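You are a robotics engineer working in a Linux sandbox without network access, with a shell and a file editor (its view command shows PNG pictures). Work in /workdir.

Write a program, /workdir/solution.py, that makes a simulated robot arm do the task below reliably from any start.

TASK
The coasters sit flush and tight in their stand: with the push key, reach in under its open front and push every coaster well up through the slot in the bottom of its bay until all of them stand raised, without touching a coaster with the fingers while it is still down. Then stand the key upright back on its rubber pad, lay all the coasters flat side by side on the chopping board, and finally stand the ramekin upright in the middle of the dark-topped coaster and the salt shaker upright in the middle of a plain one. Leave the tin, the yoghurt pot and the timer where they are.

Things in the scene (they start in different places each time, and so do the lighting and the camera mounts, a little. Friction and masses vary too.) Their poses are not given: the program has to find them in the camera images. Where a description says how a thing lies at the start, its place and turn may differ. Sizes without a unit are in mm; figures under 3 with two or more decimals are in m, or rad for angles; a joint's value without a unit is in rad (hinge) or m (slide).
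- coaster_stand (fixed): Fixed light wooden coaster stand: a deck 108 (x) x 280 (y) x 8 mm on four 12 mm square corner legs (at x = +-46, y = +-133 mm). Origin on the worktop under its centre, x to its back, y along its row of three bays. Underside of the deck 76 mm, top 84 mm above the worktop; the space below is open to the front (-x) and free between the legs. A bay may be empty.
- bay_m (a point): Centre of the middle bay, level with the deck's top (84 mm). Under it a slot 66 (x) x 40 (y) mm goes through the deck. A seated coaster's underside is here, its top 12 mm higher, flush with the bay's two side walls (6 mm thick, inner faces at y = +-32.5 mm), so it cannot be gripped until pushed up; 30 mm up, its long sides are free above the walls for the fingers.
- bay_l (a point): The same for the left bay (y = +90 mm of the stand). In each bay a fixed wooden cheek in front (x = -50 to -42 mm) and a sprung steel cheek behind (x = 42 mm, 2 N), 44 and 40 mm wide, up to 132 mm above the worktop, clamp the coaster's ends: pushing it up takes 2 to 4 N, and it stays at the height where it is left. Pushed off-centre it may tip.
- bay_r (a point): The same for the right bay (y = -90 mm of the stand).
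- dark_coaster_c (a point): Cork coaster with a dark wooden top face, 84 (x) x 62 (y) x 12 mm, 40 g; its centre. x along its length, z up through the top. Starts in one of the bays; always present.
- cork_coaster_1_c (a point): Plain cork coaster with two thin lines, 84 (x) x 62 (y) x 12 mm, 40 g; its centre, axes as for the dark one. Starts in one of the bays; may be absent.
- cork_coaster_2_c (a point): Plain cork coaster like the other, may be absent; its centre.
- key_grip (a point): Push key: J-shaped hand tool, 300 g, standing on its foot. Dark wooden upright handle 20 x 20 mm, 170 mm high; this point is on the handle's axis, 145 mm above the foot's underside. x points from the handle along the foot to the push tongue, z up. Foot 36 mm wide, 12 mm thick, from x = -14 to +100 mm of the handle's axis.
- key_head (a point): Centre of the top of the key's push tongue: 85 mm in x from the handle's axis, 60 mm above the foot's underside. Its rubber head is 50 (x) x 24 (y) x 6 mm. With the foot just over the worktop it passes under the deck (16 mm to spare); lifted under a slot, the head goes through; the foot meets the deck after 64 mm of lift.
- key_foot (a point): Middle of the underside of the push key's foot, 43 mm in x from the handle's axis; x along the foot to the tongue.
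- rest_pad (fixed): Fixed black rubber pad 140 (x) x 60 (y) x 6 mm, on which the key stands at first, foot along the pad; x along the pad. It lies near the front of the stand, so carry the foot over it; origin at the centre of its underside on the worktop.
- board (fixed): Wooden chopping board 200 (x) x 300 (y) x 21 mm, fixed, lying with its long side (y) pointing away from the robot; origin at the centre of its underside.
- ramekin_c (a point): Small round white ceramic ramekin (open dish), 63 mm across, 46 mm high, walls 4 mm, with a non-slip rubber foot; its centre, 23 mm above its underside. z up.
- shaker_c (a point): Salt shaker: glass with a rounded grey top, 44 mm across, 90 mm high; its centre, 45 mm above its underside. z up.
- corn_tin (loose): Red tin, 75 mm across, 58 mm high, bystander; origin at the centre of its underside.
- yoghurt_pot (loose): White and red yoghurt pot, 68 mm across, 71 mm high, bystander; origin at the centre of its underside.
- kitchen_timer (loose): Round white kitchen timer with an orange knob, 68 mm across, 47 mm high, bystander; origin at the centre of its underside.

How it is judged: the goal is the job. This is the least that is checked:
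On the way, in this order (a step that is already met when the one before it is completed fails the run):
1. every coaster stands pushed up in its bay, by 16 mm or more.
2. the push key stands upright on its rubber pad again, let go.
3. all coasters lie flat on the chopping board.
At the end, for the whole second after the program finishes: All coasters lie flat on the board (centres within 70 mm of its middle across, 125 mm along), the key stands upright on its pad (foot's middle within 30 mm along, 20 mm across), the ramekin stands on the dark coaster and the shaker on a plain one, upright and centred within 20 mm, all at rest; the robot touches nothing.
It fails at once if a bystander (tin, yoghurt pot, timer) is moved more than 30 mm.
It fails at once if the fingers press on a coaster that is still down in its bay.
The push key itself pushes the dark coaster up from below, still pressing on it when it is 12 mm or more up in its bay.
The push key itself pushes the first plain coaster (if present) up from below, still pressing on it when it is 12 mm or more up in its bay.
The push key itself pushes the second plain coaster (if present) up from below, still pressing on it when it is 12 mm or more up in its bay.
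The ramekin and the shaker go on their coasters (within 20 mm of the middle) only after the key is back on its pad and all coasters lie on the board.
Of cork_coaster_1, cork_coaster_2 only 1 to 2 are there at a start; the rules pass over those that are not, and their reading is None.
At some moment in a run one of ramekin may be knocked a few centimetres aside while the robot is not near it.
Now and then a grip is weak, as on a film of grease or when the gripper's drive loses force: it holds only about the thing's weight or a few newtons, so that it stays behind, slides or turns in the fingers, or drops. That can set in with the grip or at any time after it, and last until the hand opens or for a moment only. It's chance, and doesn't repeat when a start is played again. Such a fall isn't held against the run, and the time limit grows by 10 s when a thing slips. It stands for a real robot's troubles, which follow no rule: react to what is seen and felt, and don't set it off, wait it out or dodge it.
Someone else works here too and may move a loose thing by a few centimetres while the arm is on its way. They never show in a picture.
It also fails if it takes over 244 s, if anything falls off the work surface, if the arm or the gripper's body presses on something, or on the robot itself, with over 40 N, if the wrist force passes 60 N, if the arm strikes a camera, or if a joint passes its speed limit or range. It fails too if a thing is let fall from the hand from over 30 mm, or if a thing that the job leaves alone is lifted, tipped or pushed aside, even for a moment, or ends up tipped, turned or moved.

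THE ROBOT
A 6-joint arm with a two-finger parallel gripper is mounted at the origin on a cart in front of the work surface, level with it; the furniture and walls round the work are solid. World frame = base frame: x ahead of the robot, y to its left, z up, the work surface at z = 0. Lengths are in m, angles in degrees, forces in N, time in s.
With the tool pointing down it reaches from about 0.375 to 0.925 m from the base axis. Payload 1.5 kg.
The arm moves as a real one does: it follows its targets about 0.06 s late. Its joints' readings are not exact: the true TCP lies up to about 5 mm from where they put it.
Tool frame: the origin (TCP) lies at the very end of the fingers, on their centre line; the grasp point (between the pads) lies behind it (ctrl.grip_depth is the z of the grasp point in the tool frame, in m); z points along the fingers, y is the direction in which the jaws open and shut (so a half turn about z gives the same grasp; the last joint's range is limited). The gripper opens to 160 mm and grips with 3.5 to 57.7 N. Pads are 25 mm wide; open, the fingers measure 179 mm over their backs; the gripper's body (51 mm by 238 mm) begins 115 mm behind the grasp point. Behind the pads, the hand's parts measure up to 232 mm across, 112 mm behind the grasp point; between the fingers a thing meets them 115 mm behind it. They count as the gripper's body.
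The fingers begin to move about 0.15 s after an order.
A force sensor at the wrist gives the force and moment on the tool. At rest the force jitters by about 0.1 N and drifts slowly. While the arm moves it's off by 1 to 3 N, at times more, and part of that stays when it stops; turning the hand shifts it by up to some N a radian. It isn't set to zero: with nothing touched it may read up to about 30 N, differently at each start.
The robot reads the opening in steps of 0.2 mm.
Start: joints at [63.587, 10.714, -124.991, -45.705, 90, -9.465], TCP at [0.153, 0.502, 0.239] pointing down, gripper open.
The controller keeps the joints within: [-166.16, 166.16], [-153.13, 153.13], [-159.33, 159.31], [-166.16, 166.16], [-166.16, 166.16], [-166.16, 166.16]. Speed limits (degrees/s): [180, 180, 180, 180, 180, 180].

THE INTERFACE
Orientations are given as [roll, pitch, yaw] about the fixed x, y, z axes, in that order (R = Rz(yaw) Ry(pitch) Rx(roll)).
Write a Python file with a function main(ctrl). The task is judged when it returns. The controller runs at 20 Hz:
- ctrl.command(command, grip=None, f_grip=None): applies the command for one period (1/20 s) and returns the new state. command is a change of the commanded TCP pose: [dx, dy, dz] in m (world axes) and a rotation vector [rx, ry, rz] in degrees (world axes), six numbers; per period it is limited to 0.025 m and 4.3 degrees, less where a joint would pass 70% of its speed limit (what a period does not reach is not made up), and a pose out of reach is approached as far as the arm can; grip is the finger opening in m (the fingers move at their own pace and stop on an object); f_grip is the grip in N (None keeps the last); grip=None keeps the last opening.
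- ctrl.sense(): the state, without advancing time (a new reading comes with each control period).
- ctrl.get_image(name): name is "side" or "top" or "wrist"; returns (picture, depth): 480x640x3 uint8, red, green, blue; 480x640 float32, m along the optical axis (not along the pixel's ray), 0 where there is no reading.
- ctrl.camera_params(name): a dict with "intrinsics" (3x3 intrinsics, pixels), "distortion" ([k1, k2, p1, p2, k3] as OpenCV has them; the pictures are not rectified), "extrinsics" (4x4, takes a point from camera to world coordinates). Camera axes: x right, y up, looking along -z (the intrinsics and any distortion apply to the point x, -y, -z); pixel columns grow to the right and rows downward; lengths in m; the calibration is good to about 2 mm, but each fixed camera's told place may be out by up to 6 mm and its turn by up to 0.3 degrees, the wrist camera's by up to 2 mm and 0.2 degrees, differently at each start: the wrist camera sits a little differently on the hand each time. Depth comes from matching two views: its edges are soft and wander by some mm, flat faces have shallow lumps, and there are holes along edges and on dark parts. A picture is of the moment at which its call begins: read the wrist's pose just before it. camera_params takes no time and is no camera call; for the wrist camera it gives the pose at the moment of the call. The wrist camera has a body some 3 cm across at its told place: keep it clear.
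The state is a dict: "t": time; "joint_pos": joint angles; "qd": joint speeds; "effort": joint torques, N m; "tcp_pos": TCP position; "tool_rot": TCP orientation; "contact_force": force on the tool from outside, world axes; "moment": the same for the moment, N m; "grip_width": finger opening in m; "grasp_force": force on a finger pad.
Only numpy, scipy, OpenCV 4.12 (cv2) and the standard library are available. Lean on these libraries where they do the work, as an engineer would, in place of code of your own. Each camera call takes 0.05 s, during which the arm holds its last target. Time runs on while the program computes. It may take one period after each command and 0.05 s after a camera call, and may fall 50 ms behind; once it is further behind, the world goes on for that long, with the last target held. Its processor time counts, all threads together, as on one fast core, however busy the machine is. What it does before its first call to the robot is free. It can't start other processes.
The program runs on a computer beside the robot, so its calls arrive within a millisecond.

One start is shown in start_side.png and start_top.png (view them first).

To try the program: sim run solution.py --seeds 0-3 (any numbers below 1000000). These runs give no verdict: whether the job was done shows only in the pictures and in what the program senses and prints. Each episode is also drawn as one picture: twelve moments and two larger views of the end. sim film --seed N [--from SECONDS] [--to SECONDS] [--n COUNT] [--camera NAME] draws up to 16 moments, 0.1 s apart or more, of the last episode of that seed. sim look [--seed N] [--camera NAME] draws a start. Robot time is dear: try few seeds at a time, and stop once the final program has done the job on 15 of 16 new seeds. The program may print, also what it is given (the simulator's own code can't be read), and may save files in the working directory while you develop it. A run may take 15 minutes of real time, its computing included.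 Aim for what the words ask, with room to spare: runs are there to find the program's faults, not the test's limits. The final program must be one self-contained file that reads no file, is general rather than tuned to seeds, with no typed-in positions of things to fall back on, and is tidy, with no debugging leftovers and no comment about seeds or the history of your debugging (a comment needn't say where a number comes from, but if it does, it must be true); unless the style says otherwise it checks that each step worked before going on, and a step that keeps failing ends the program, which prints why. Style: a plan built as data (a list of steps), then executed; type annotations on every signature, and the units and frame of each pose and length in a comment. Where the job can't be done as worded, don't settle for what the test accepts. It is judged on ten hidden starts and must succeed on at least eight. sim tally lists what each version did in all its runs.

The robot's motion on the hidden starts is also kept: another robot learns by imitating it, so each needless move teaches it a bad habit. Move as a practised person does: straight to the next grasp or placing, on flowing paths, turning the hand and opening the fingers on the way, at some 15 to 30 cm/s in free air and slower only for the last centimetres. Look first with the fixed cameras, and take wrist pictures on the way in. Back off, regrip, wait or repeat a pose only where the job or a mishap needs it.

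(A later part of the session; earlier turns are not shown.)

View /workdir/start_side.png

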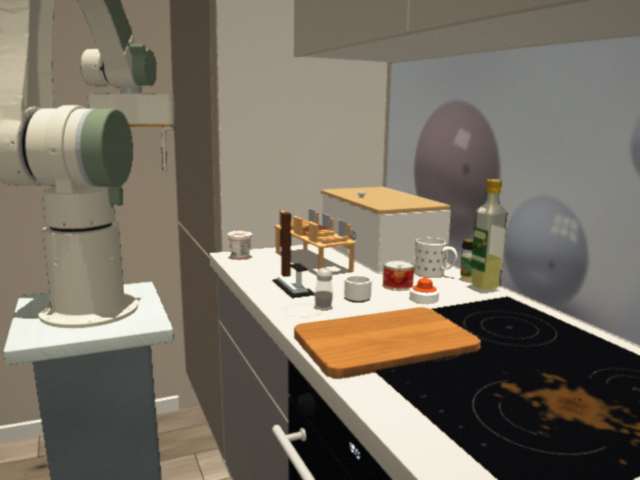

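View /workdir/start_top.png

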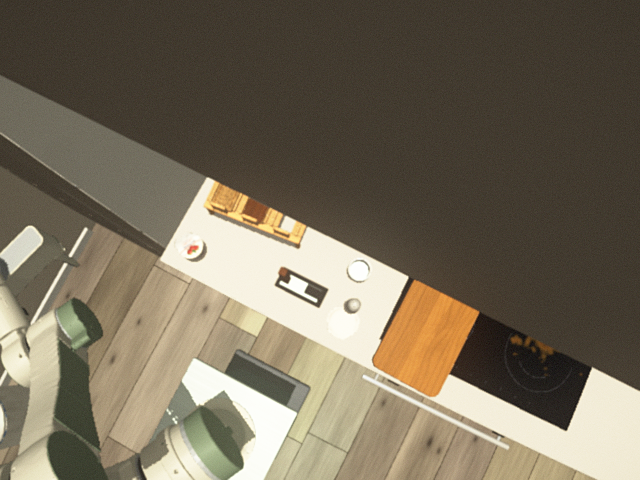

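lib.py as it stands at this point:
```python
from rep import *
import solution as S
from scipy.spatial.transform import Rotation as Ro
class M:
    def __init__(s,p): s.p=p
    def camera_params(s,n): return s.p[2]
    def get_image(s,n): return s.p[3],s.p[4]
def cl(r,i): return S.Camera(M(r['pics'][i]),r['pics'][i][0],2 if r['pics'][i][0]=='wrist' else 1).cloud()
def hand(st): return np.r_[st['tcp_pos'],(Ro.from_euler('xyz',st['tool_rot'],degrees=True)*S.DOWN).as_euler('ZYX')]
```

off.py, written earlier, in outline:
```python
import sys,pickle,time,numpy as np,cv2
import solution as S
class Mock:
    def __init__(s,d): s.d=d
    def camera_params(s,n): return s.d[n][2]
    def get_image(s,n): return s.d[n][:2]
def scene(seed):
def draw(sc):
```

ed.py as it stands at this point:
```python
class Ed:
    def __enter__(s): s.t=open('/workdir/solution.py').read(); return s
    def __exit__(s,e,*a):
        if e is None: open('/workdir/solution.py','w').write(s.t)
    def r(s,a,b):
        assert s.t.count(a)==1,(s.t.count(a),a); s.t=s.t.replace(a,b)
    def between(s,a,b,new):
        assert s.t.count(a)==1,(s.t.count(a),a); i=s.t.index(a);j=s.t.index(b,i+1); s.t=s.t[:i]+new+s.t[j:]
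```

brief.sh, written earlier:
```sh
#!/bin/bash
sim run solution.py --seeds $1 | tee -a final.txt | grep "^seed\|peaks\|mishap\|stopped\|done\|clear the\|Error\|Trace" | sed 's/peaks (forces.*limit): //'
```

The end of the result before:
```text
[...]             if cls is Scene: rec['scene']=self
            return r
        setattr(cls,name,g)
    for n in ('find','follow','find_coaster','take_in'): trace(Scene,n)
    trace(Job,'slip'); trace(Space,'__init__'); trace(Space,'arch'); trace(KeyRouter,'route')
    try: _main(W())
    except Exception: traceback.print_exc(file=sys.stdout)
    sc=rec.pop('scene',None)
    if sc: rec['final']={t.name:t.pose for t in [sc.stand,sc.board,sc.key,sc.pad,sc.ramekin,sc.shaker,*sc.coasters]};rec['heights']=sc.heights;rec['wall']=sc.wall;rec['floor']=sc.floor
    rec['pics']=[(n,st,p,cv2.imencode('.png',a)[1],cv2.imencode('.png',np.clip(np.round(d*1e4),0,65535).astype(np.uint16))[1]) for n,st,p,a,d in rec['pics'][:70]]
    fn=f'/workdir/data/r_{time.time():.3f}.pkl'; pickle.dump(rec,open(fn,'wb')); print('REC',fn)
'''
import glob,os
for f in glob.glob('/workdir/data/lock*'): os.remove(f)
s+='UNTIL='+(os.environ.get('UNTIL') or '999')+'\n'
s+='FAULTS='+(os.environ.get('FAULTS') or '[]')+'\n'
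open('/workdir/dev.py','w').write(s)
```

```bash
cd /workdir && python3 mkdev.py && cat >> dev.py <<'E'
ROUND_GRASPS[RAMEKIN]=ROUND_GRASPS[RAMEKIN][3:]
_co=Job.carry_on;_once=[]
def co(self):
    if self.held is self.scene.ramekin and not _once and self.arm.pose[2]>0.032:
        _once.append(1);print('INJECT slack');raise Mishap('injected slack')
    _co(self)
Job.carry_on=co
E
sim run dev.py --seeds 37 | tail -24; mv $(ls -t data/r_*.pkl | head -1) data/run37w.pkl; python3 rep.py 37w 30 70 | tail -14
```

```text
seed 37: ran (51.28 s, 0.97 s of it while the program computed)
  peaks (forces smoothed over 0.04 s; joint_speed as a share of its limit): {'wrist_N': 9.02, 'joint_speed': 0.5}
  printed:
       0.0 s  survey the stand on the way to the key
       2.6 s  push up the plain coaster from bay 3
       6.9 s  push up the dark coaster
       9.1 s  push up the plain coaster from bay 1
      11.4 s  stand the key on its pad
      14.6 s  lay the plain coaster from bay 1 on the board
      19.1 s  mishap: something is in the way of the plain coaster from bay 1
      19.3 s  lay the plain coaster from bay 1 on the board
      20.7 s  lay the dark coaster on the board
      27.1 s  lay the plain coaster from bay 3 on the board
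      34.4 s  stand the shaker on the plain coaster from bay 1
      39.5 s  stand the ramekin on the dark coaster
    INJECT slack
      42.6 s  mishap: injected slack
      44.3 s  stand the ramekin on the dark coaster
      48.7 s  inspect the result
      49.3 s  done
    REC /workdir/data/r_1799226579.664.pkl
seed 37 drawn, picture: /workdir/pics/film_180_37.png
1 run
 42.61 follow  pic31  ramekin                  [ 589.6 -183.3   10.     0.2    0.2    0.2] d [-0.2  0.   0.2  0.   0.   0. ] True 12ms
 42.61 slip    pic31  None                     None d None 0.3 13ms
 42.91 follow  pic32  ramekin                  [ 584.3 -195.    24.1   -0.     0.1    0.2] d [-0.4  0.   0.3  0.   0.   0. ] True 14ms
 42.91 slip    pic32  None                     None d None 0.5 14ms
 44.31 follow  pic33  ramekin                  [ 584.1 -194.9   -2.4    0.    -0.    -0. ] d [-0.3  0.   0.3 -0.   0.   0. ] True 12ms
 45.21 find    pic34  ramekin                  [ 585.6 -193.7   -2.9    0.     0.     0. ] d [ 1.5  1.1 -0.5 -0.   0.   0. ] True 19ms
 46.76 follow  pic35  ramekin                  [ 583.3 -194.    10.6    0.2    0.1    0.1] d [-0.8  0.1  0.3 -0.  -0.   0. ] True 13ms
 46.76 slip    pic35  None                     None d None 0.9 14ms
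 47.71 follow  pic36  ramekin                  [ 503.3 -366.    71.3   -0.1   -0.1   -0.2] d [-0.9  0.1  0.4 -0.   0.   0. ] True 13ms
 47.71 slip    pic36  None                     None d None 1.0 14ms
 47.71 find_coaster pic36  dark coaster             [ 498.7 -378.4   18.5   -4.5    0.     0. ] d [ 0.9 -0.3 -0.3 -0.3  0.1 -0.3] True 4ms
 48.66 find    pic37  ramekin                  [ 498.3 -378.2   30.3    0.     0.     0. ] d [-0.3 -0.1 -0.  -0.  -0.  -0. ] True 34ms
 49.36 find    pic38  shaker                   [ 598.  -385.8   30.1    0.     0.     0. ] d [-0.7 -0.2  0.7  0.   0.   0. ] True 39ms
 49.36 find    pic38  ramekin                  [ 498.7 -378.2   29.9    0.     0.     0. ] d [ 0.4  0.1 -0.4  0.   0.   0. ] True 39ms
```

```bash
cd /workdir && cat > t33.py <<'E'
from lib import *
r=load('37w');sc=S.Scene([cl(r,0),cl(r,1)])
for t in (sc.stand,sc.board,sc.pad,sc.key): t.pose=r['final'][t.name]
for t,n,pi,th,b,a,res,dt in r['ev']:
    if 17<t<21 and n=='follow':
        i=pi;T=S.Coaster('c',S.COASTER,b.copy())
        st=r['pics'][i][1];h=hand(st);half=st['grip_width']/2;c=cl(r,i);x,y,z=S.to_local(h,c.points).T
        c=c[~((((z>-0.006)&(np.abs(y)>half-0.0035)&(np.abs(y)<half+0.03))|((z>0.1)&(np.abs(y)<.129)))&(np.abs(x)<0.032))]
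        h0=sc.heights.copy();sc.take_in(c,T)
        m=S.footprint(T.pose,T.shape.low,T.shape.high,0.03)
        print(t,i,f(h),f(b),'max before',h0[m].max(),'after',sc.heights[m].max(),(sc.heights[m]>0.04).sum())
        k=c[~sc.shows(T,c,0.02)];L=S.to_local(h,k.points);L=L[(np.abs(L[:,0])<0.07)&(np.abs(L[:,1])<0.07)&(k.points[:,2]>0.04)];print(len(L));print((L[::max(1,len(L)//25)]*1000).round().T)
E
python3 t33.py; python3 rep.py 37w 17 21
```

View /workdir/m2.png

```text
17.2083 13 [590.7  -1.6 128.2   2.3   0.   -0.3] [590.5  -1.6 125.5   2.3   0.1  -0.2] max before 0.13212023766937053 after 0.13426076905255063 551
1812
[[ 53.  51.  50.  48.  46.  44.  43.  40.  39.  38.  41.  32.  29.  26.  26.  21.  28.  17.  11.   8.   4.   5.  -3.   6.  -3. -17.]
 [ 68.  44.  32. -46.  50. -28. -48.  65.  42. -34.  70. -50. -44. -45. -39. -47.  62.  54.  48. -46.  67.  53.  66.  62.  61.  69.]
 [-34. -47. -46. -47. -46. -47. -47. -46. -46. -46.   1. -48. -47. -49. -37. -48.   1. -36. -46. -47. -46. -34. -46.   1.   1.   2.]]
19.0583 14 [ 593.  -381.2   65.8   -4.5   -0.    -0.1] [ 592.8 -381.2   63.1   -4.5    0.    -0.1] max before 0.06571066031685169 after 0.06571066031685169 9
0
[]
19.6583 15 [ 595.9 -384.8   60.3   -4.4   -0.    -0.1] [ 595.7 -384.8   57.5   -4.4   -0.     0. ] max before 0.06571066031685169 after 0.06571066031685169 8
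0
[]
19.9083 16 [ 597.4 -385.9   62.4   -4.4   -0.2   -0.2] [ 597.2 -385.9   59.7   -4.4   -0.1   -0.1] max before 0.06571066031685169 after 0.06571066031685169 8
0
[]
 17.21 find_coaster pic13  plain coaster from bay 1 [590.7  -0.9 123.4   2.1  -0.1  -0.5] d [ 0.2  0.8 -2.1 -0.2 -0.2 -0.3] True 8ms
 17.21 follow  pic13  plain coaster from bay 1 [590.7  -0.9 123.4   2.1  -0.1  -0.5] d [ 0.2  0.8 -2.1 -0.2 -0.2 -0.3] True 8ms
 17.21 slip    pic13  None                     None d None 2.6 9ms
 19.06 find_coaster pic14  plain coaster from bay 1 [ 593.7 -380.2   61.    -4.9   -0.1   -0.3] d [ 1.   1.  -2.1 -0.4 -0.2 -0.2] True 9ms
 19.06 follow  pic14  plain coaster from bay 1 [ 593.7 -380.2   61.    -4.9   -0.1   -0.3] d [ 1.   1.  -2.1 -0.4 -0.2 -0.2] True 13ms
 19.06 slip    pic14  None                     None d None 2.9 14ms
 19.66 find_coaster pic15  plain coaster from bay 1 [ 596.8 -384.    55.4   -4.7   -0.2   -0.3] d [ 1.1  0.8 -2.1 -0.2 -0.2 -0.3] True 7ms
 19.66 follow  pic15  plain coaster from bay 1 [ 596.8 -384.    55.4   -4.7   -0.2   -0.3] d [ 1.1  0.8 -2.1 -0.2 -0.2 -0.3] True 9ms
 19.66 slip    pic15  None                     None d None 2.8 9ms
 19.91 find_coaster pic16  plain coaster from bay 1 [ 598.4 -385.    57.6   -4.7   -0.3   -0.4] d [ 1.1  0.9 -2.1 -0.3 -0.1 -0.3] True 7ms
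 19.91 follow  pic16  plain coaster from bay 1 [ 598.4 -385.    57.6   -4.7   -0.3   -0.4] d [ 1.1  0.9 -2.1 -0.3 -0.1 -0.3] True 10ms
 19.91 slip    pic16  None                     None d None 2.9 10ms
 20.71 find_coaster pic17  plain coaster from bay 1 [ 598.7 -385.8   18.    -4.4   -0.1    0.2] d [ 1.5  0.5 -1.8  0.  -0.2  0.1] True 9ms
 20.71 find    pic17  plain coaster from bay 1 [ 598.7 -385.8   18.    -4.4   -0.1    0.2] d [ 1.5  0.5 -1.8  0.  -0.2  0.1] True 10ms
```

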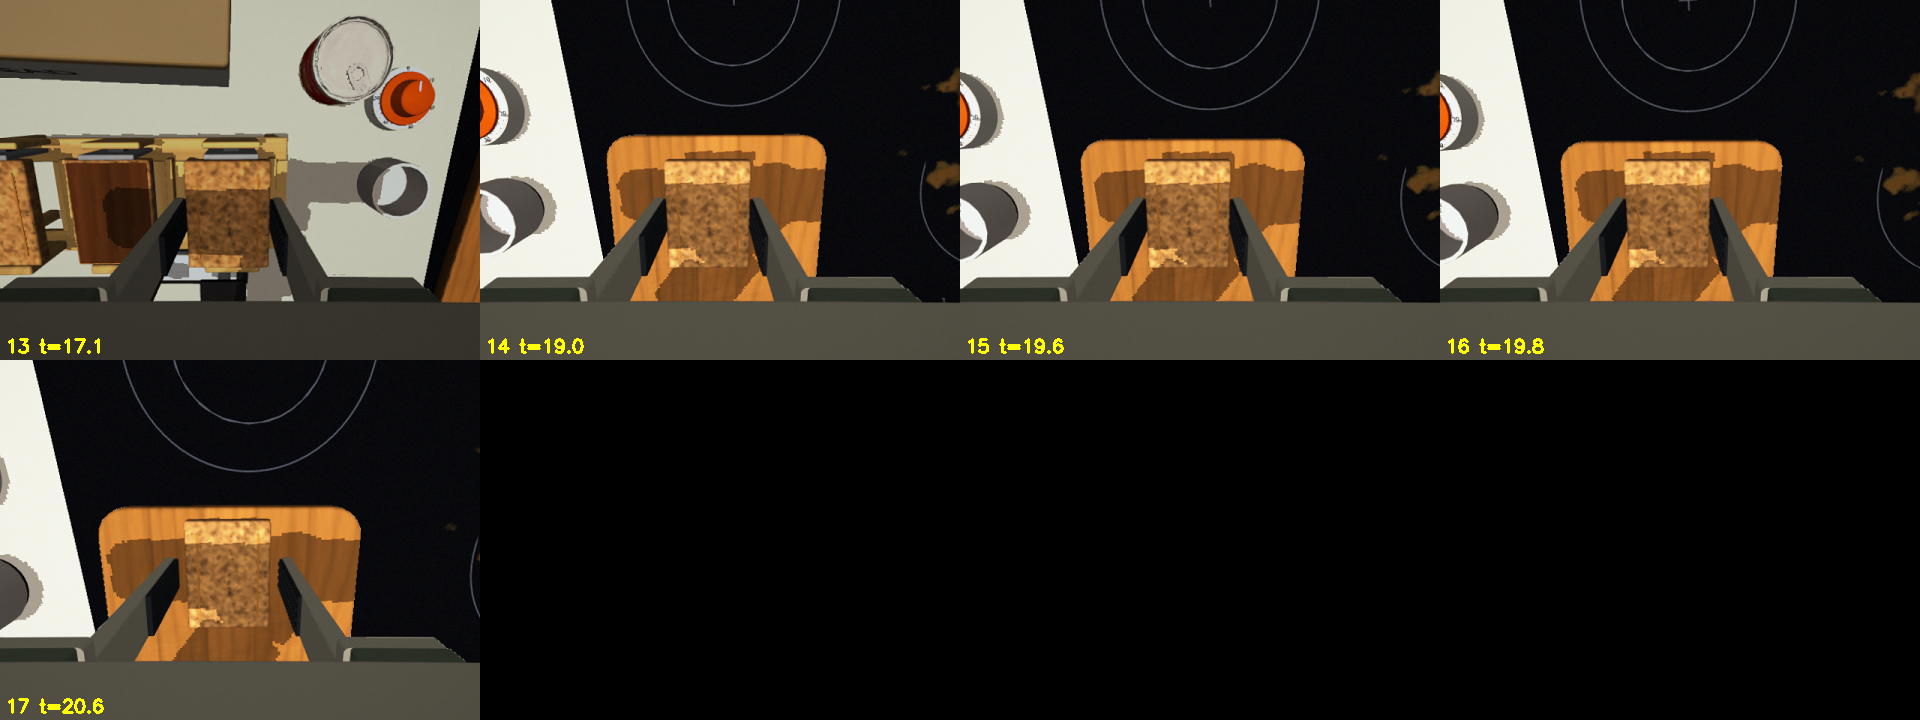

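```bash
cd /workdir && cat > t34.py <<'E'
import os;os.environ['OMP_NUM_THREADS']='1';os.environ['OPENBLAS_NUM_THREADS']='1'
import numpy as np,solution as S,cv2
from off import scene,draw,crop
from multiprocessing import Pool
def one(seed):
    sc=scene(seed);m=S.footprint(sc.board.pose,S.BOARD.low,S.BOARD.high,-0.01)
    return seed,int((sc.heights[m]>0.04).sum()),round(sc.heights[m].max(),3),crop(draw(sc))
if __name__=='__main__':
    res=Pool(4).map(one,range(99));bad=[r for r in res if r[1]];print([r[:3] for r in bad])
    ims=[r[3] for r in sorted(bad,key=lambda r:-r[1])[:8]]+[res[37][3]]
    while len(ims)%3: ims.append(ims[0]*0)
    cv2.imwrite('m.png',np.vstack([np.hstack(ims[i:i+3]) for i in range(0,len(ims),3)]))
E
python3 t34.py
```

View /workdir/m.png

```text
[(1, 3, np.float64(0.045)), (3, 15, np.float64(0.06)), (4, 7, np.float64(0.06)), (7, 10, np.float64(0.061)), (13, 7, np.float64(0.061)), (17, 11, np.float64(0.058)), (20, 10, np.float64(0.062)), (21, 12, np.float64(0.06)), (22, 12, np.float64(0.055)), (24, 2, np.float64(0.042)), (29, 8, np.float64(0.057)), (33, 5, np.float64(0.056)), (34, 18, np.float64(0.063)), (37, 13, np.float64(0.051)), (43, 2, np.float64(0.063)), (44, 9, np.float64(0.057)), (50, 8, np.float64(0.058)), (56, 5, np.float64(0.058)), (58, 5, np.float64(0.062)), (60, 5, np.float64(0.059)), (63, 2, np.float64(0.053)), (64, 8, np.float64(0.063)), (65, 12, np.float64(0.061)), (66, 14, np.float64(0.064)), (67, 10, np.float64(0.056)), (68, 11, np.float64(0.055)), (69, 13, np.float64(0.06)), (72, 4, np.float64(0.051)), (76, 8, np.float64(0.062)), (77, 1, np.float64(0.043)), (78, 12, np.float64(0.059)), (82, 4, np.float64(0.046)), (83, 10, np.float64(0.049)), (87, 5, np.float64(0.055)), (90, 10, np.float64(0.057)), (93, 15, np.float64(0.069)), (98, 12, np.float64(0.058))]
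```

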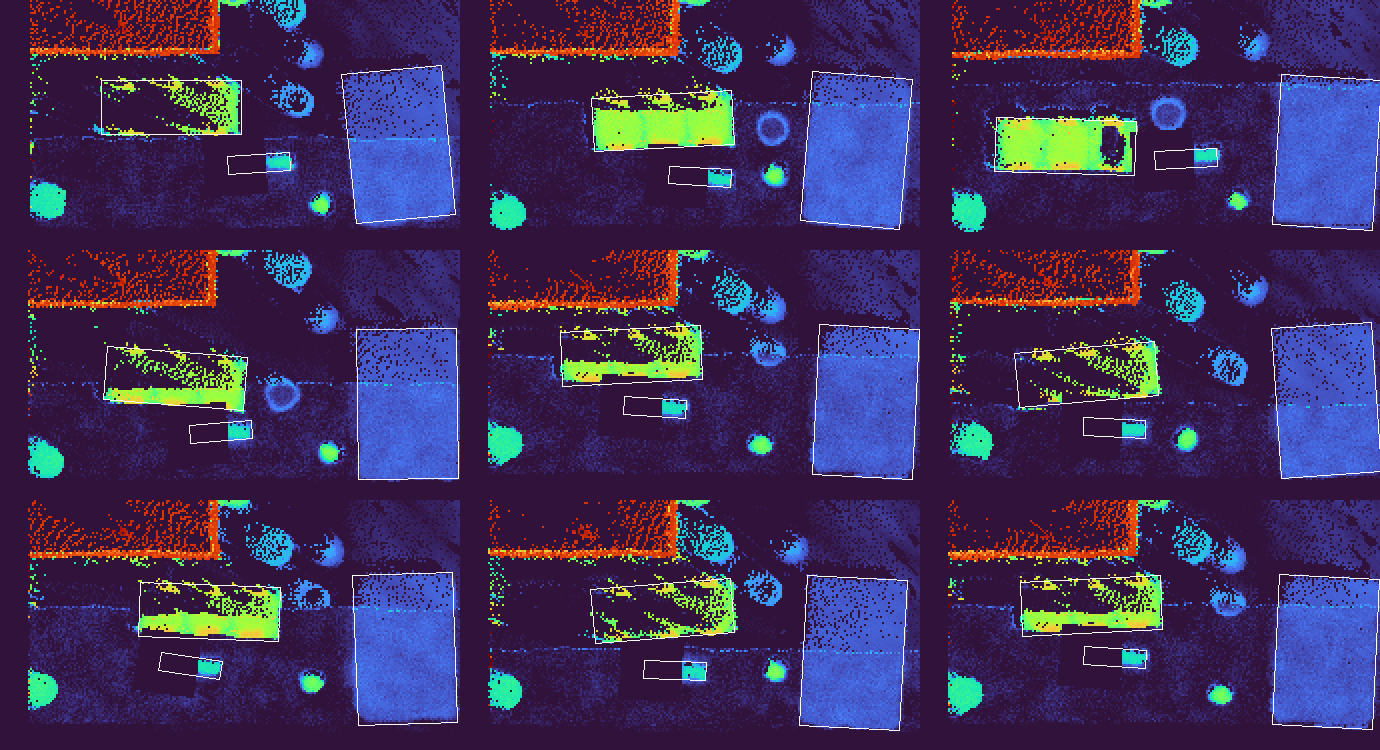

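```bash
cd /workdir && python3 plan_all.py > pa_before.txt; python3 - <<'E'
from ed import Ed
with Ed() as e:
    e.r('''        block = np.ones((3, 3))
        step = cv2.dilate(depth, block) - cv2.erode(np.where(depth > 0, depth, np.inf), block)
        every = np.s_[::self.stride, ::self.stride]
        keep = ((depth > 0) & (step < 0.03 * depth))[every].ravel()
''','''        block, read = np.ones((3, 3)), np.where(depth > 0, depth, np.inf)
        step = cv2.dilate(depth, block) - cv2.erode(read, block)  # m
        behind = depth - cv2.erode(read, np.ones((9, 9)))  # m; a deep edge blurs more widely
        every = np.s_[::self.stride, ::self.stride]
        keep = ((depth > 0) & (step < 0.03 * depth) & (behind < 0.35))[every].ravel()
''')
E
python3 t34.py; python3 plan_all.py > pa_after.txt; for f in pa_before.txt pa_after.txt; do echo $f; grep -c UNSEEN $f; grep -c "MISHAP\|Trace" $f; grep -c BLOCK $f; done; diff <(cut -d'|' -f1,2 pa_before.txt) <(cut -d'|' -f1,2 pa_after.txt) | head -40; grep "MISHAP\|Trace" pa_after.txt
```

```text
[(13, 6, np.float64(0.061)), (17, 1, np.float64(0.043)), (20, 6, np.float64(0.062)), (22, 2, np.float64(0.05)), (24, 1, np.float64(0.042)), (33, 1, np.float64(0.047)), (34, 1, np.float64(0.042)), (37, 2, np.float64(0.048)), (43, 1, np.float64(0.042)), (50, 2, np.float64(0.044)), (58, 2, np.float64(0.062)), (60, 1, np.float64(0.045)), (64, 2, np.float64(0.052)), (65, 2, np.float64(0.044)), (66, 1, np.float64(0.041)), (69, 3, np.float64(0.06)), (72, 2, np.float64(0.043)), (76, 4, np.float64(0.043)), (78, 3, np.float64(0.059)), (82, 2, np.float64(0.042)), (83, 1, np.float64(0.049)), (87, 2, np.float64(0.044)), (90, 7, np.float64(0.057)), (93, 4, np.float64(0.045)), (98, 1, np.float64(0.045))]
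pa_before.txt
8
0
1
pa_after.txt
8
0
1
1,3c1,3
< 1003 | stand 447 128 key(rel)   86 -186  -84 
< 0 | stand 522 205 key(rel)  -16 -215  -89 
< 1 | stand 463  76 key(rel)   96   67  -91 
---
> 1003 | stand 447 128 key(rel)   85 -186  -84 
> 0 | stand 522 204 key(rel)  -17 -213  -89 
> 1 | stand 463  76 key(rel)   96   67  -89 
5c5
< 3 | stand 557  23 key(rel) -110  -20  -96 
---
> 3 | stand 557  23 key(rel) -110  -21  -96 
7c7
< 5 | stand 548 167 key(rel)  -68 -186  -88 
---
> 5 | stand 548 167 key(rel)  -68 -186  -87 
9,10c9,10
< 7 | stand 592 206 key(rel) -145  -82  -83 
< 8 | stand 442 124 key(rel)  -37 -216  -95 
---
> 7 | stand 592 206 key(rel) -145  -82  -84 
> 8 | stand 442 123 key(rel)  -38 -214  -96 
12,18c12,18
< 10 | stand 559 190 key(rel) -106 -168  -93 
< 11 | stand 585  93 key(rel) -166  -34  -98 
< 12 | stand 590 162 key(rel)  -70 -252  -76 
< 13 | stand 581 142 key(rel) -143 -153  -86 
< 14 | stand 578 124 key(rel) -139  -22 -100 
< 15 | stand 545  69 key(rel)  -95   14  -97 
< 16 | stand 601 197 key(rel)  -68 -298  -88 
---
> 10 | stand 558 190 key(rel) -105 -169  -93 
> 11 | stand 585  93 key(rel) -166  -35  -97 
> 12 | stand 590 163 key(rel)  -70 -252  -76 
> 13 | stand 581 143 key(rel) -143 -153  -86 
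> 14 | stand 579 125 key(rel) -141  -22 -100 
> 15 | stand 545  70 key(rel)  -95   14  -97 
> 16 | stand 601 198 key(rel)  -68 -298  -88 
21,24c21,24
< 19 | stand 559  53 key(rel) -116  -28  -80
```

```bash
cd /workdir && python3 - <<'E'
from ed import Ed
with Ed() as e:
    e.r('''        block, read = np.ones((3, 3)), np.where(depth > 0, depth, np.inf)
        step = cv2.dilate(depth, block) - cv2.erode(read, block)  # m
        behind = depth - cv2.erode(read, np.ones((9, 9)))  # m; a deep edge blurs more widely
        every = np.s_[::self.stride, ::self.stride]
        keep = ((depth > 0) & (step < 0.03 * depth) & (behind < 0.35))[every].ravel()
''','''        block = np.ones((3, 3))
        step = cv2.dilate(depth, block) - cv2.erode(np.where(depth > 0, depth, np.inf), block)
        every = np.s_[::self.stride, ::self.stride]
        keep = ((depth > 0) & (step < 0.03 * depth))[every].ravel()
''')
    e.r('''        # The thin handle trails false points; the wrist camera will map the ground round it.
        self.heights[footprint(self.key.pose, np.zeros(3), np.zeros(3), 0.06)] = 0
''','''        # The thin handle and the cupboard's edge trail false points; the wrist camera will map the
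        # ground round the handle and whatever comes to be on the board.
        self.heights[footprint(self.key.pose, np.zeros(3), np.zeros(3), 0.06)] = 0
        self.heights[footprint(self.board.pose, BOARD.low, BOARD.high, -0.01)] = BOARD.high[2]
''')
E
python3 t34.py; python3 plan_all.py > pa_after.txt; diff pa_before.txt pa_after.txt | head -20; grep -c "MISHAP\|Trace" pa_after.txt; awk 'length>100' solution.py; python3 -m pyflakes solution.py 2>&1 | head; diff v14.py solution.py
```

```text
[]
0
258a259,264
>     @property
>     def emptied(self) -> bool:
>         """Whether the fingers have closed on the place of the thing that they held."""
>         held = self.held_width
>         return held is not None and held - self.width > min(0.004, held / 2)
> 
299,300c305
<         holding = self.held_width is not None
<         weak = holding and self.state["grasp_force"] < 0.8 * self.grip_force
---
>         weak = self.held_width is not None and self.state["grasp_force"] < 0.8 * self.grip_force
302c307
<         if holding and self.held_width - self.width > 0.004:
---
>         if self.emptied:
593c598,599
<         # The thin handle trails false points; the wrist camera will map the ground round it.
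---
>         # The thin handle and the cupboard's edge trail false points; the wrist camera will map the
>         # ground round the handle and whatever comes to be on the board.
594a601
>         self.heights[footprint(self.board.pose, BOARD.low, BOARD.high, -0.01)] = BOARD.high[2]
839,841c846,848
<     def follow(self, thing: Thing, cloud: Cloud, hand: Array, width: float) -> bool:
<         """Find a thing near where it ought to be, between the jaws, `width` (m) apart, of the hand
<         at pose `hand`.
---
>     def follow(self, thing: Thing, cloud: Cloud, hand: Array, width: float, aside: float) -> bool:
>         """Find a thing near where it ought to be, in the jaws, `width` (m) apart, of the hand at
>         pose `hand`; for `aside` see Grip.
844c851,852
<         near = near[np.abs(to_local(hand, near.points)[:, 1]) < width / 2 + 0.003]
---
>         across = to_local(hand, near.points)[:, 1] - aside  # m from the thing's middle
>         near = near[np.abs(across) < width / 2 + abs(aside) + 0.003]
903,905c911,915
<     def erase(self, thing: Thing) -> None:
<         """Take a thing off the height map."""
<         self.heights[footprint(thing.pose, thing.shape.low, thing.shape.high, 0.006)] = 0
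---
>     def cells_of(self, thing: Thing) -> Array:
>         """The cells of the height map that show a thing, and not a taller neighbour."""
>         low, high = thing.shape.low, thing.shape.high
>         top = to_outer(thing.pose, lattice(*zip(low, high)))[:, 2].max() - self.floor  # m
>         return footprint(thing.pose, low, high, 0.006) & (self.heights < top + 0.02)
925c935
<             tops[footprint(ignored.pose, ignored.shape.low, ignored.shape.high, 0.006)] = -1
---
>             tops[scene.cells_of(ignored)] = -1
1118a1129
>     aside: float = 0.0  # m, y of the held thing's middle in the hand frame
1189,1190c1200,1208
< # The fingertips' height over a round thing's underside and its width there (m), best first.
< ROUND_GRASPS = {RAMEKIN: [(0.012, 0.063)], SHAKER: [(0.018, 0.044), (0.062, 0.032)]}
---
> LEANS = np.radians([0, 20, -20])  # rad, pitches of the hand at a round thing
> # Ways to take a round thing, best first: a lean, then the fingertips' height over its underside,
> # the width between the pads and Grip.aside (m). A ramekin that is hemmed in is taken by its wall.
> ROUND_GRASPS = {
>     RAMEKIN: [*product(LEANS, [(0.012, 0.063, 0.0)]),
>               *product(LEANS, [(0.026, 0.006, 0.0285), (0.026, 0.006, -0.0285)])],
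>     SHAKER: [*product(LEANS, [(0.018, 0.044, 0.0), (0.062, 0.032, 0.0)])],
> }
> ROUND_ROOM = 0.005  # m that the hand should have at a round thing
1198c1216
<     for lean, (height, width) in product(np.radians([0, 20, -20]), ROUND_GRASPS[thing.shape]):
---
>     for lean, (height, width, aside) in ROUND_GRASPS[thing.shape]:
1200,1201c1218,1219
<         grasps = np.array([pose_at(z=height, yaw=turn - thing.pose[3], pitch=lean)
<                            for turn in (yaw, *TURNS)])  # hand poses in the thing's frame
---
>         centred = lattice([0], [0], [height], np.r_[yaw, TURNS] - thing.pose[3], [lean], [0])
>         grasps = compose(centred, pose_at(y=-aside))  # hand poses in the thing's frame
1204,1205c1222,1223
<             chosen, most = Grip(grasps[best], width, opening, 25.0), room
<         if most > 0.005:
---
>             chosen, most = Grip(grasps[best], width, opening, 25.0, aside), room
>         if most > ROUND_ROOM:
1235a1254
> CLUTTER_TOP = 0.09  # m, world z: on the way in, things up to here may not have been mapped yet
1284c1303,1304
<         return raised(hand, thing.pose[2] + thing.shape.high[2] + PICK_HOVER - hand[2])
---
>         top = max(thing.pose[2] + thing.shape.high[2], CLUTTER_TOP)  # m, world z
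>         return raised(hand, top + PICK_HOVER - hand[2])
1320c1340,1345
<             if isinstance(thing, Coaster):
---
>             if thing.shape in ROUND_GRASPS:
>                 space = Space(scene, thing)
>                 hand = compose(thing.pose, self.grip.hand)
>                 if space.room(hand[None], self.probes())[0] < ROUND_ROOM - CELL / 2:
>                     self.grip = choose_grip(scene, space, thing, aim[3])
>             elif isinstance(thing, Coaster):
1322c1347
<                 arm.opening = self.grip.opening
---
>             arm.opening = self.grip.opening
1324,1326c1349
<             blocked = (thing.shape in ROUND_GRASPS
<                        and Space(scene, thing).room(hand[None], self.probes())[0] < 0)
<             if np.linalg.norm((hand - aim) * POSE_SCALE) < 0.014 and not blocked:
---
>             if np.linalg.norm((hand - aim) * POSE_SCALE) < 0.014:
1352c1375
<         self.scene.erase(thing)
---
>         self.scene.heights[self.scene.cells_of(thing)] = 0
1357c1380
<         in_hand[1] -= middle[1]  # the jaws centre what they hold
---
>         in_hand[1] += self.grip.aside - middle[1]  # the jaws centre what they hold
1366c1389
<         self.scene.follow(thing, cloud, self.seen_from, self.arm.width)
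---
>         self.scene.follow(thing, cloud, self.seen_from, self.arm.width, self.grip.aside)
1564,1565c1587,1589
<         hands = np.tile(raised(self.placing_pose(base, spot, 0), 0.01), (len(turns), 1))
<         hands[:, 3] = turns
---
>         goal = pose_at(*compose(base.pose, spot)[:3])
>         hands = compose(goal + np.outer(turns, pose_at(yaw=1)),
>                         raised(self.placing_pose(base, spot, 0) - goal, 0.01))
1625c1649
<         if thing is not None and arm.held_width - arm.width > 0.004:
---
>         if arm.emptied:
1650c1674,1675
<         if not scene.follow(thing, self.look(), self.seen_from, arm.width):
---
>         aside = self.grip.aside
>         if not scene.follow(thing, self.look(), self.seen_from, arm.width, aside):
1654,1655c1679,1683
<         arm.add([self.off_wall(compose(thing.pose, self.grip.hand))], NEAR_SPEED)
<         self.take(thing)
---
>         if aside or self.grip.aside:  # a finger gets into or out of the ramekin only from above
>             arm.add([raised(arm.end, thing.shape.high[2] + 0.01)], KEY_SPEED)
>         else:
>             arm.add([self.off_wall(compose(thing.pose, self.grip.hand))], NEAR_SPEED)
>             self.take(thing)
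```

```bash
cd /workdir && cp solution.py v15.py && ./brief.sh 5000-5003
```

```text
seed 5000: ran (60.86 s, 0.66 s of it while the program computed)
  {'wrist_N': 27.38, 'joint_speed': 0.58}; upsets: ['ramekin was moved 32 mm at 3.2 s', 'ramekin knocked at 8.8 s']
      16.6 s  mishap: the key has slipped in the fingers
      19.6 s  mishap: the fingers closed to 0 mm on the key
      59.5 s  done
seed 5001: ran (36.48 s, 0.43 s of it while the program computed)
  {'wrist_N': 6.61, 'joint_speed': 0.48}
      35.1 s  done
seed 5002: ran (37.61 s, 0.36 s of it while the program computed)
  {'wrist_N': 17.81, 'joint_speed': 0.47}; upsets: ['ramekin was moved 31 mm at 13.9 s']
      36.3 s  done
seed 5003: ran (40.28 s, 0.43 s of it while the program computed)
  {'wrist_N': 7.16, 'joint_speed': 0.53}; upsets: ['ramekin knocked at 12.0 s', 'ramekin was moved 25 mm at 14.3 s']
      38.9 s  done
seed 5000 drawn, picture: /workdir/pics/film_184_5000.png
seed 5001 drawn, picture: /workdir/pics/film_184_5001.png
seed 5002 drawn, picture: /workdir/pics/film_184_5002.png
seed 5003 drawn, picture: /workdir/pics/film_184_5003.png
```

```bash
cd /workdir && grep -A22 "^seed 5000: ran" final.txt; sim film --seed 5000 --from 15 --to 24 --n 16 --camera wrist;  sim film --seed 5000 --from 15 --to 24 --n 16 --camera side
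```

```text
seed 5000: ran (60.86 s, 0.66 s of it while the program computed)
  peaks (forces smoothed over 0.04 s; joint_speed as a share of its limit): {'wrist_N': 27.38, 'joint_speed': 0.58}; upsets: ['ramekin was moved 32 mm at 3.2 s', 'ramekin knocked at 8.8 s']
  printed:
       0.0 s  survey the stand on the way to the key
       3.0 s  push up the dark coaster
       9.2 s  push up the plain coaster from bay 2
      11.4 s  push up the plain coaster from bay 1
      13.6 s  stand the key on its pad
      16.6 s  mishap: the key has slipped in the fingers
      19.6 s  mishap: the fingers closed to 0 mm on the key
      19.9 s  stand the key on its pad
      26.9 s  lay the plain coaster from bay 1 on the board
      32.7 s  lay the plain coaster from bay 2 on the board
      39.9 s  lay the dark coaster on the board
      48.0 s  stand the shaker on the plain coaster from bay 1
      52.9 s  stand the ramekin on the dark coaster
      58.8 s  inspect the result
      59.5 s  done
seed 5001: ran (36.48 s, 0.43 s of it while the program computed)
  peaks (forces smoothed over 0.04 s; joint_speed as a share of its limit): {'wrist_N': 6.61, 'joint_speed': 0.48}
  printed:
       0.0 s  survey the stand on the way to the key
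       2.6 s  push up the plain coaster from bay 2
picture: /workdir/pics/part_3_5000.png
picture: /workdir/pics/part_4_5000.png
```

View /workdir/pics/part_3_5000.png

View /workdir/pics/part_4_5000.png

View /workdir/pics/film_184_5000.png

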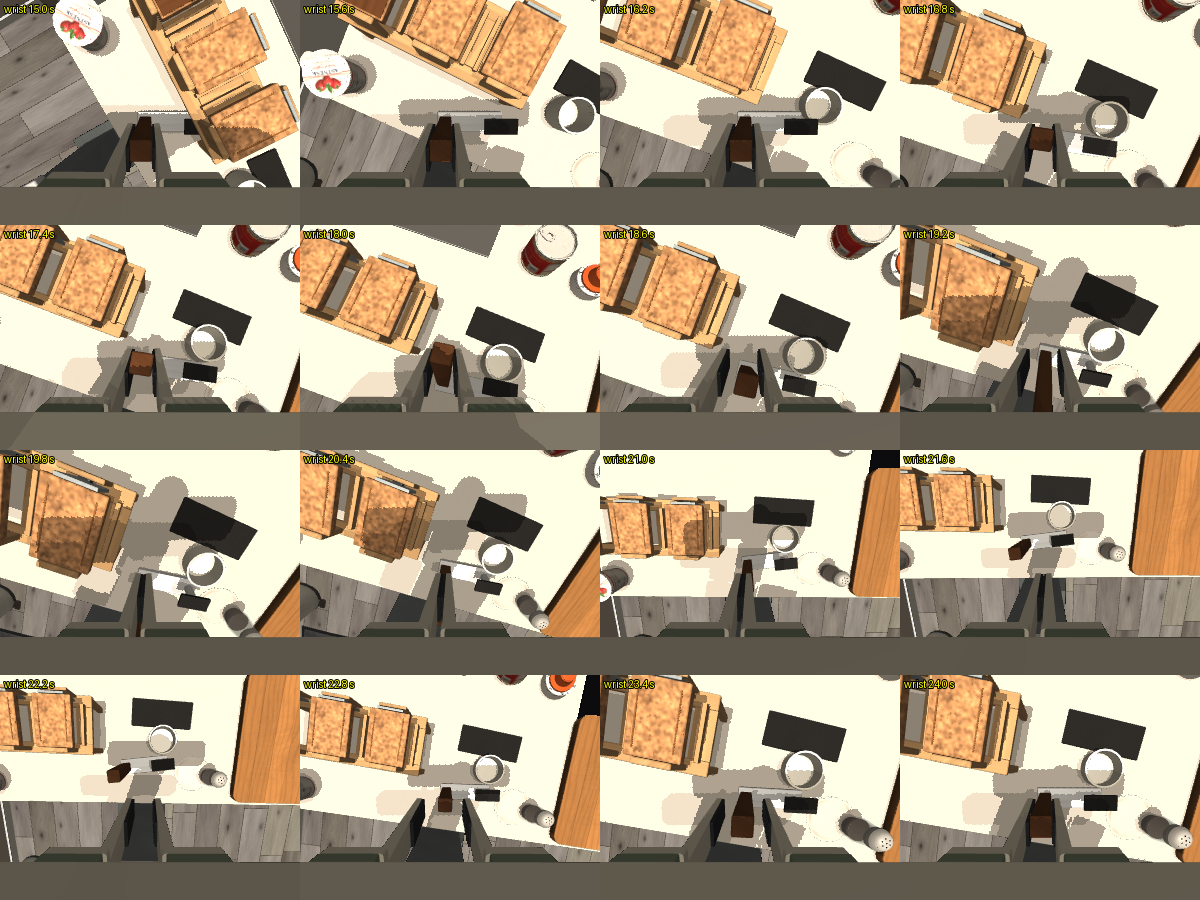

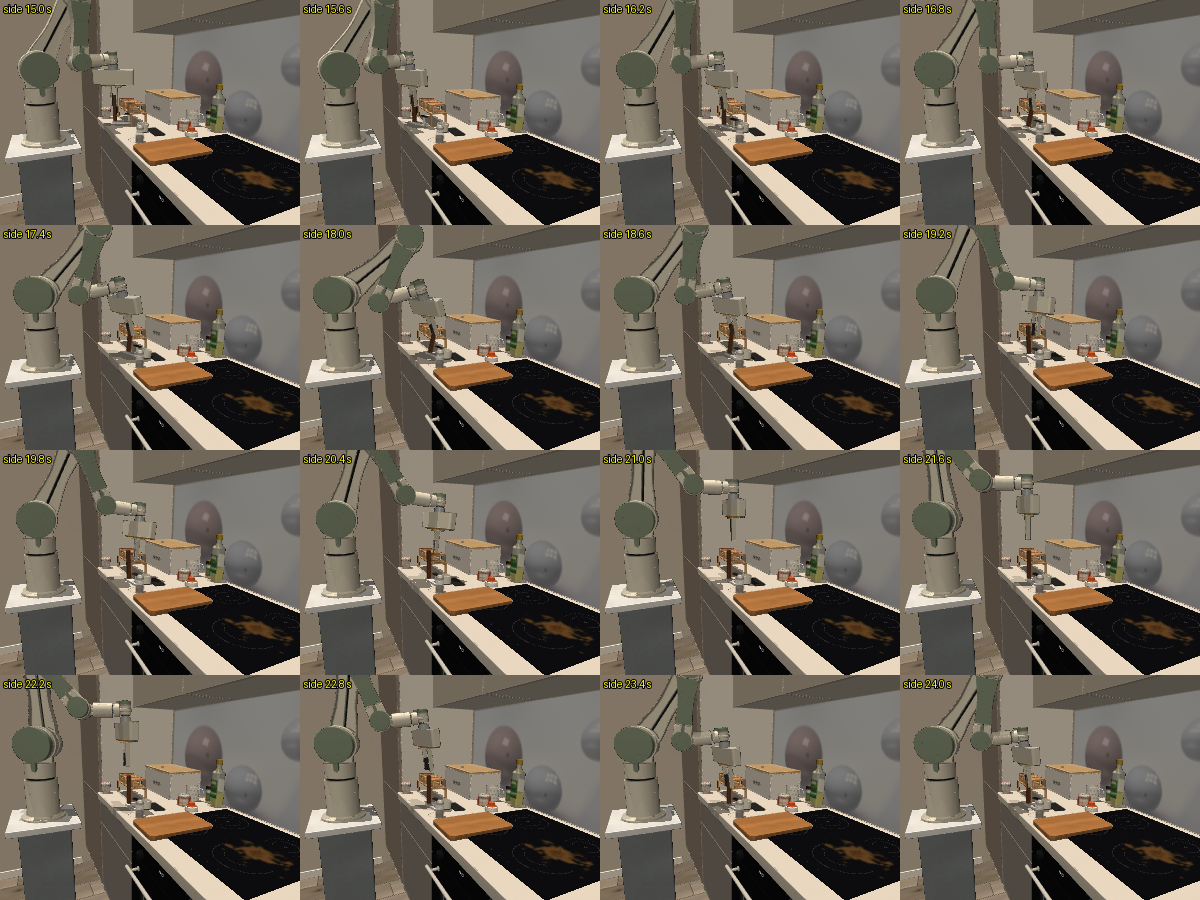

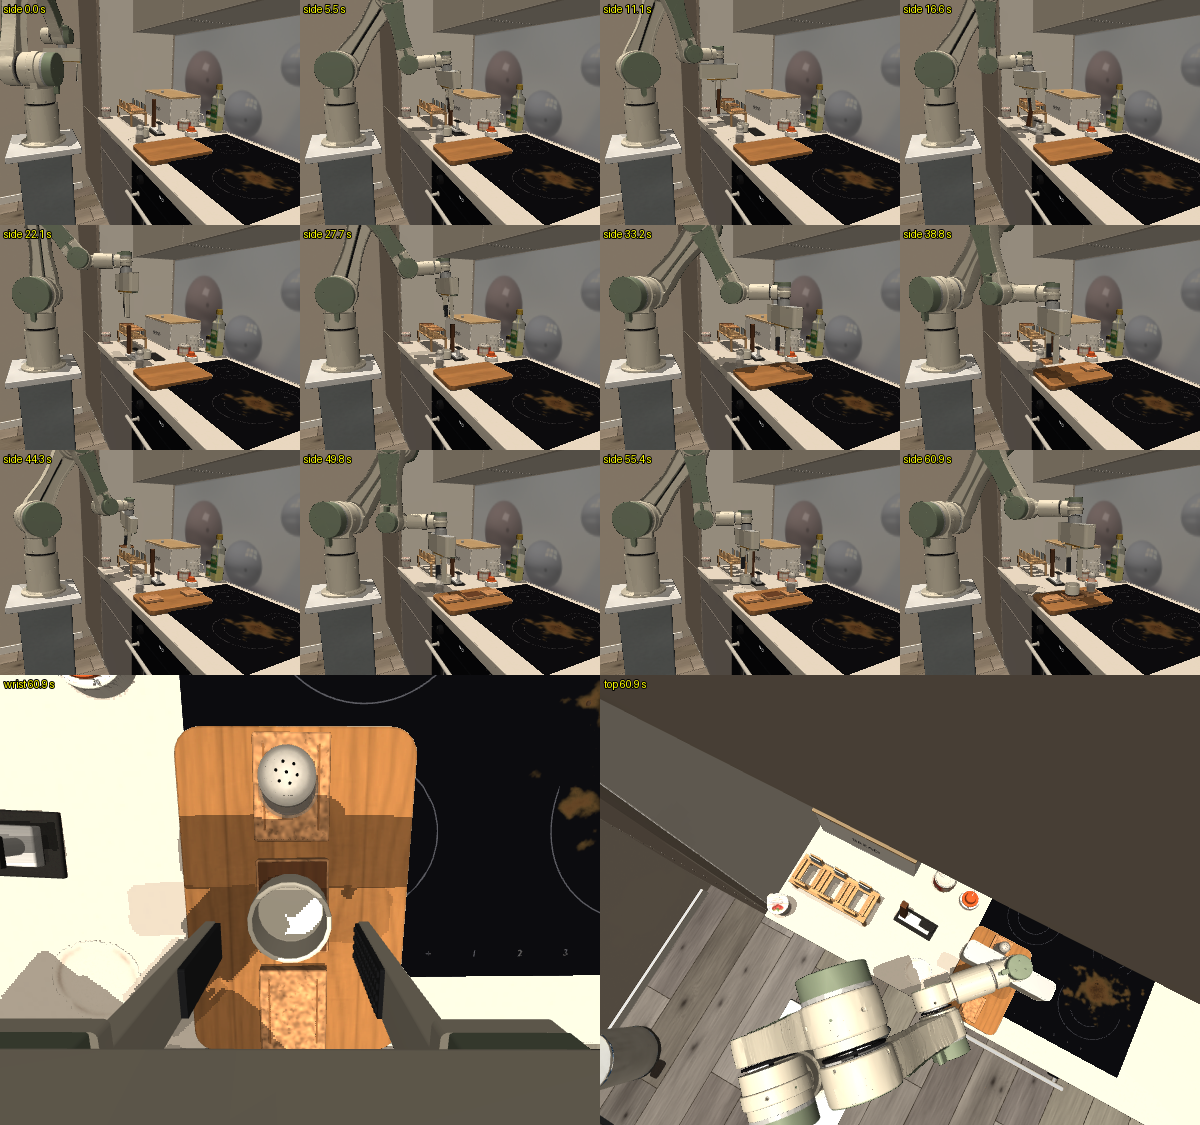

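```bash
cd /workdir && ./brief.sh 5004-5007
```

```text
seed 5004: ran (36.93 s, 0.38 s of it while the program computed)
  {'wrist_N': 6.24, 'joint_speed': 0.49}
      35.6 s  done
seed 5005: ran (35.75 s, 0.35 s of it while the program computed)
  {'wrist_N': 9.46, 'joint_speed': 0.55}
      34.4 s  done
seed 5006: ran (46.81 s, 0.51 s of it while the program computed)
  {'wrist_N': 6.86, 'joint_speed': 0.52}
       4.3 s  mishap: the grip on the key has gone slack
      45.5 s  done
seed 5007: ran (36.64 s, 0.34 s of it while the program computed)
  {'wrist_N': 10.38, 'joint_speed': 0.54}
      35.3 s  done
seed 5004 drawn, picture: /workdir/pics/film_188_5004.png
seed 5005 drawn, picture: /workdir/pics/film_188_5005.png
seed 5006 drawn, picture: /workdir/pics/film_188_5006.png
seed 5007 drawn, picture: /workdir/pics/film_188_5007.png
```

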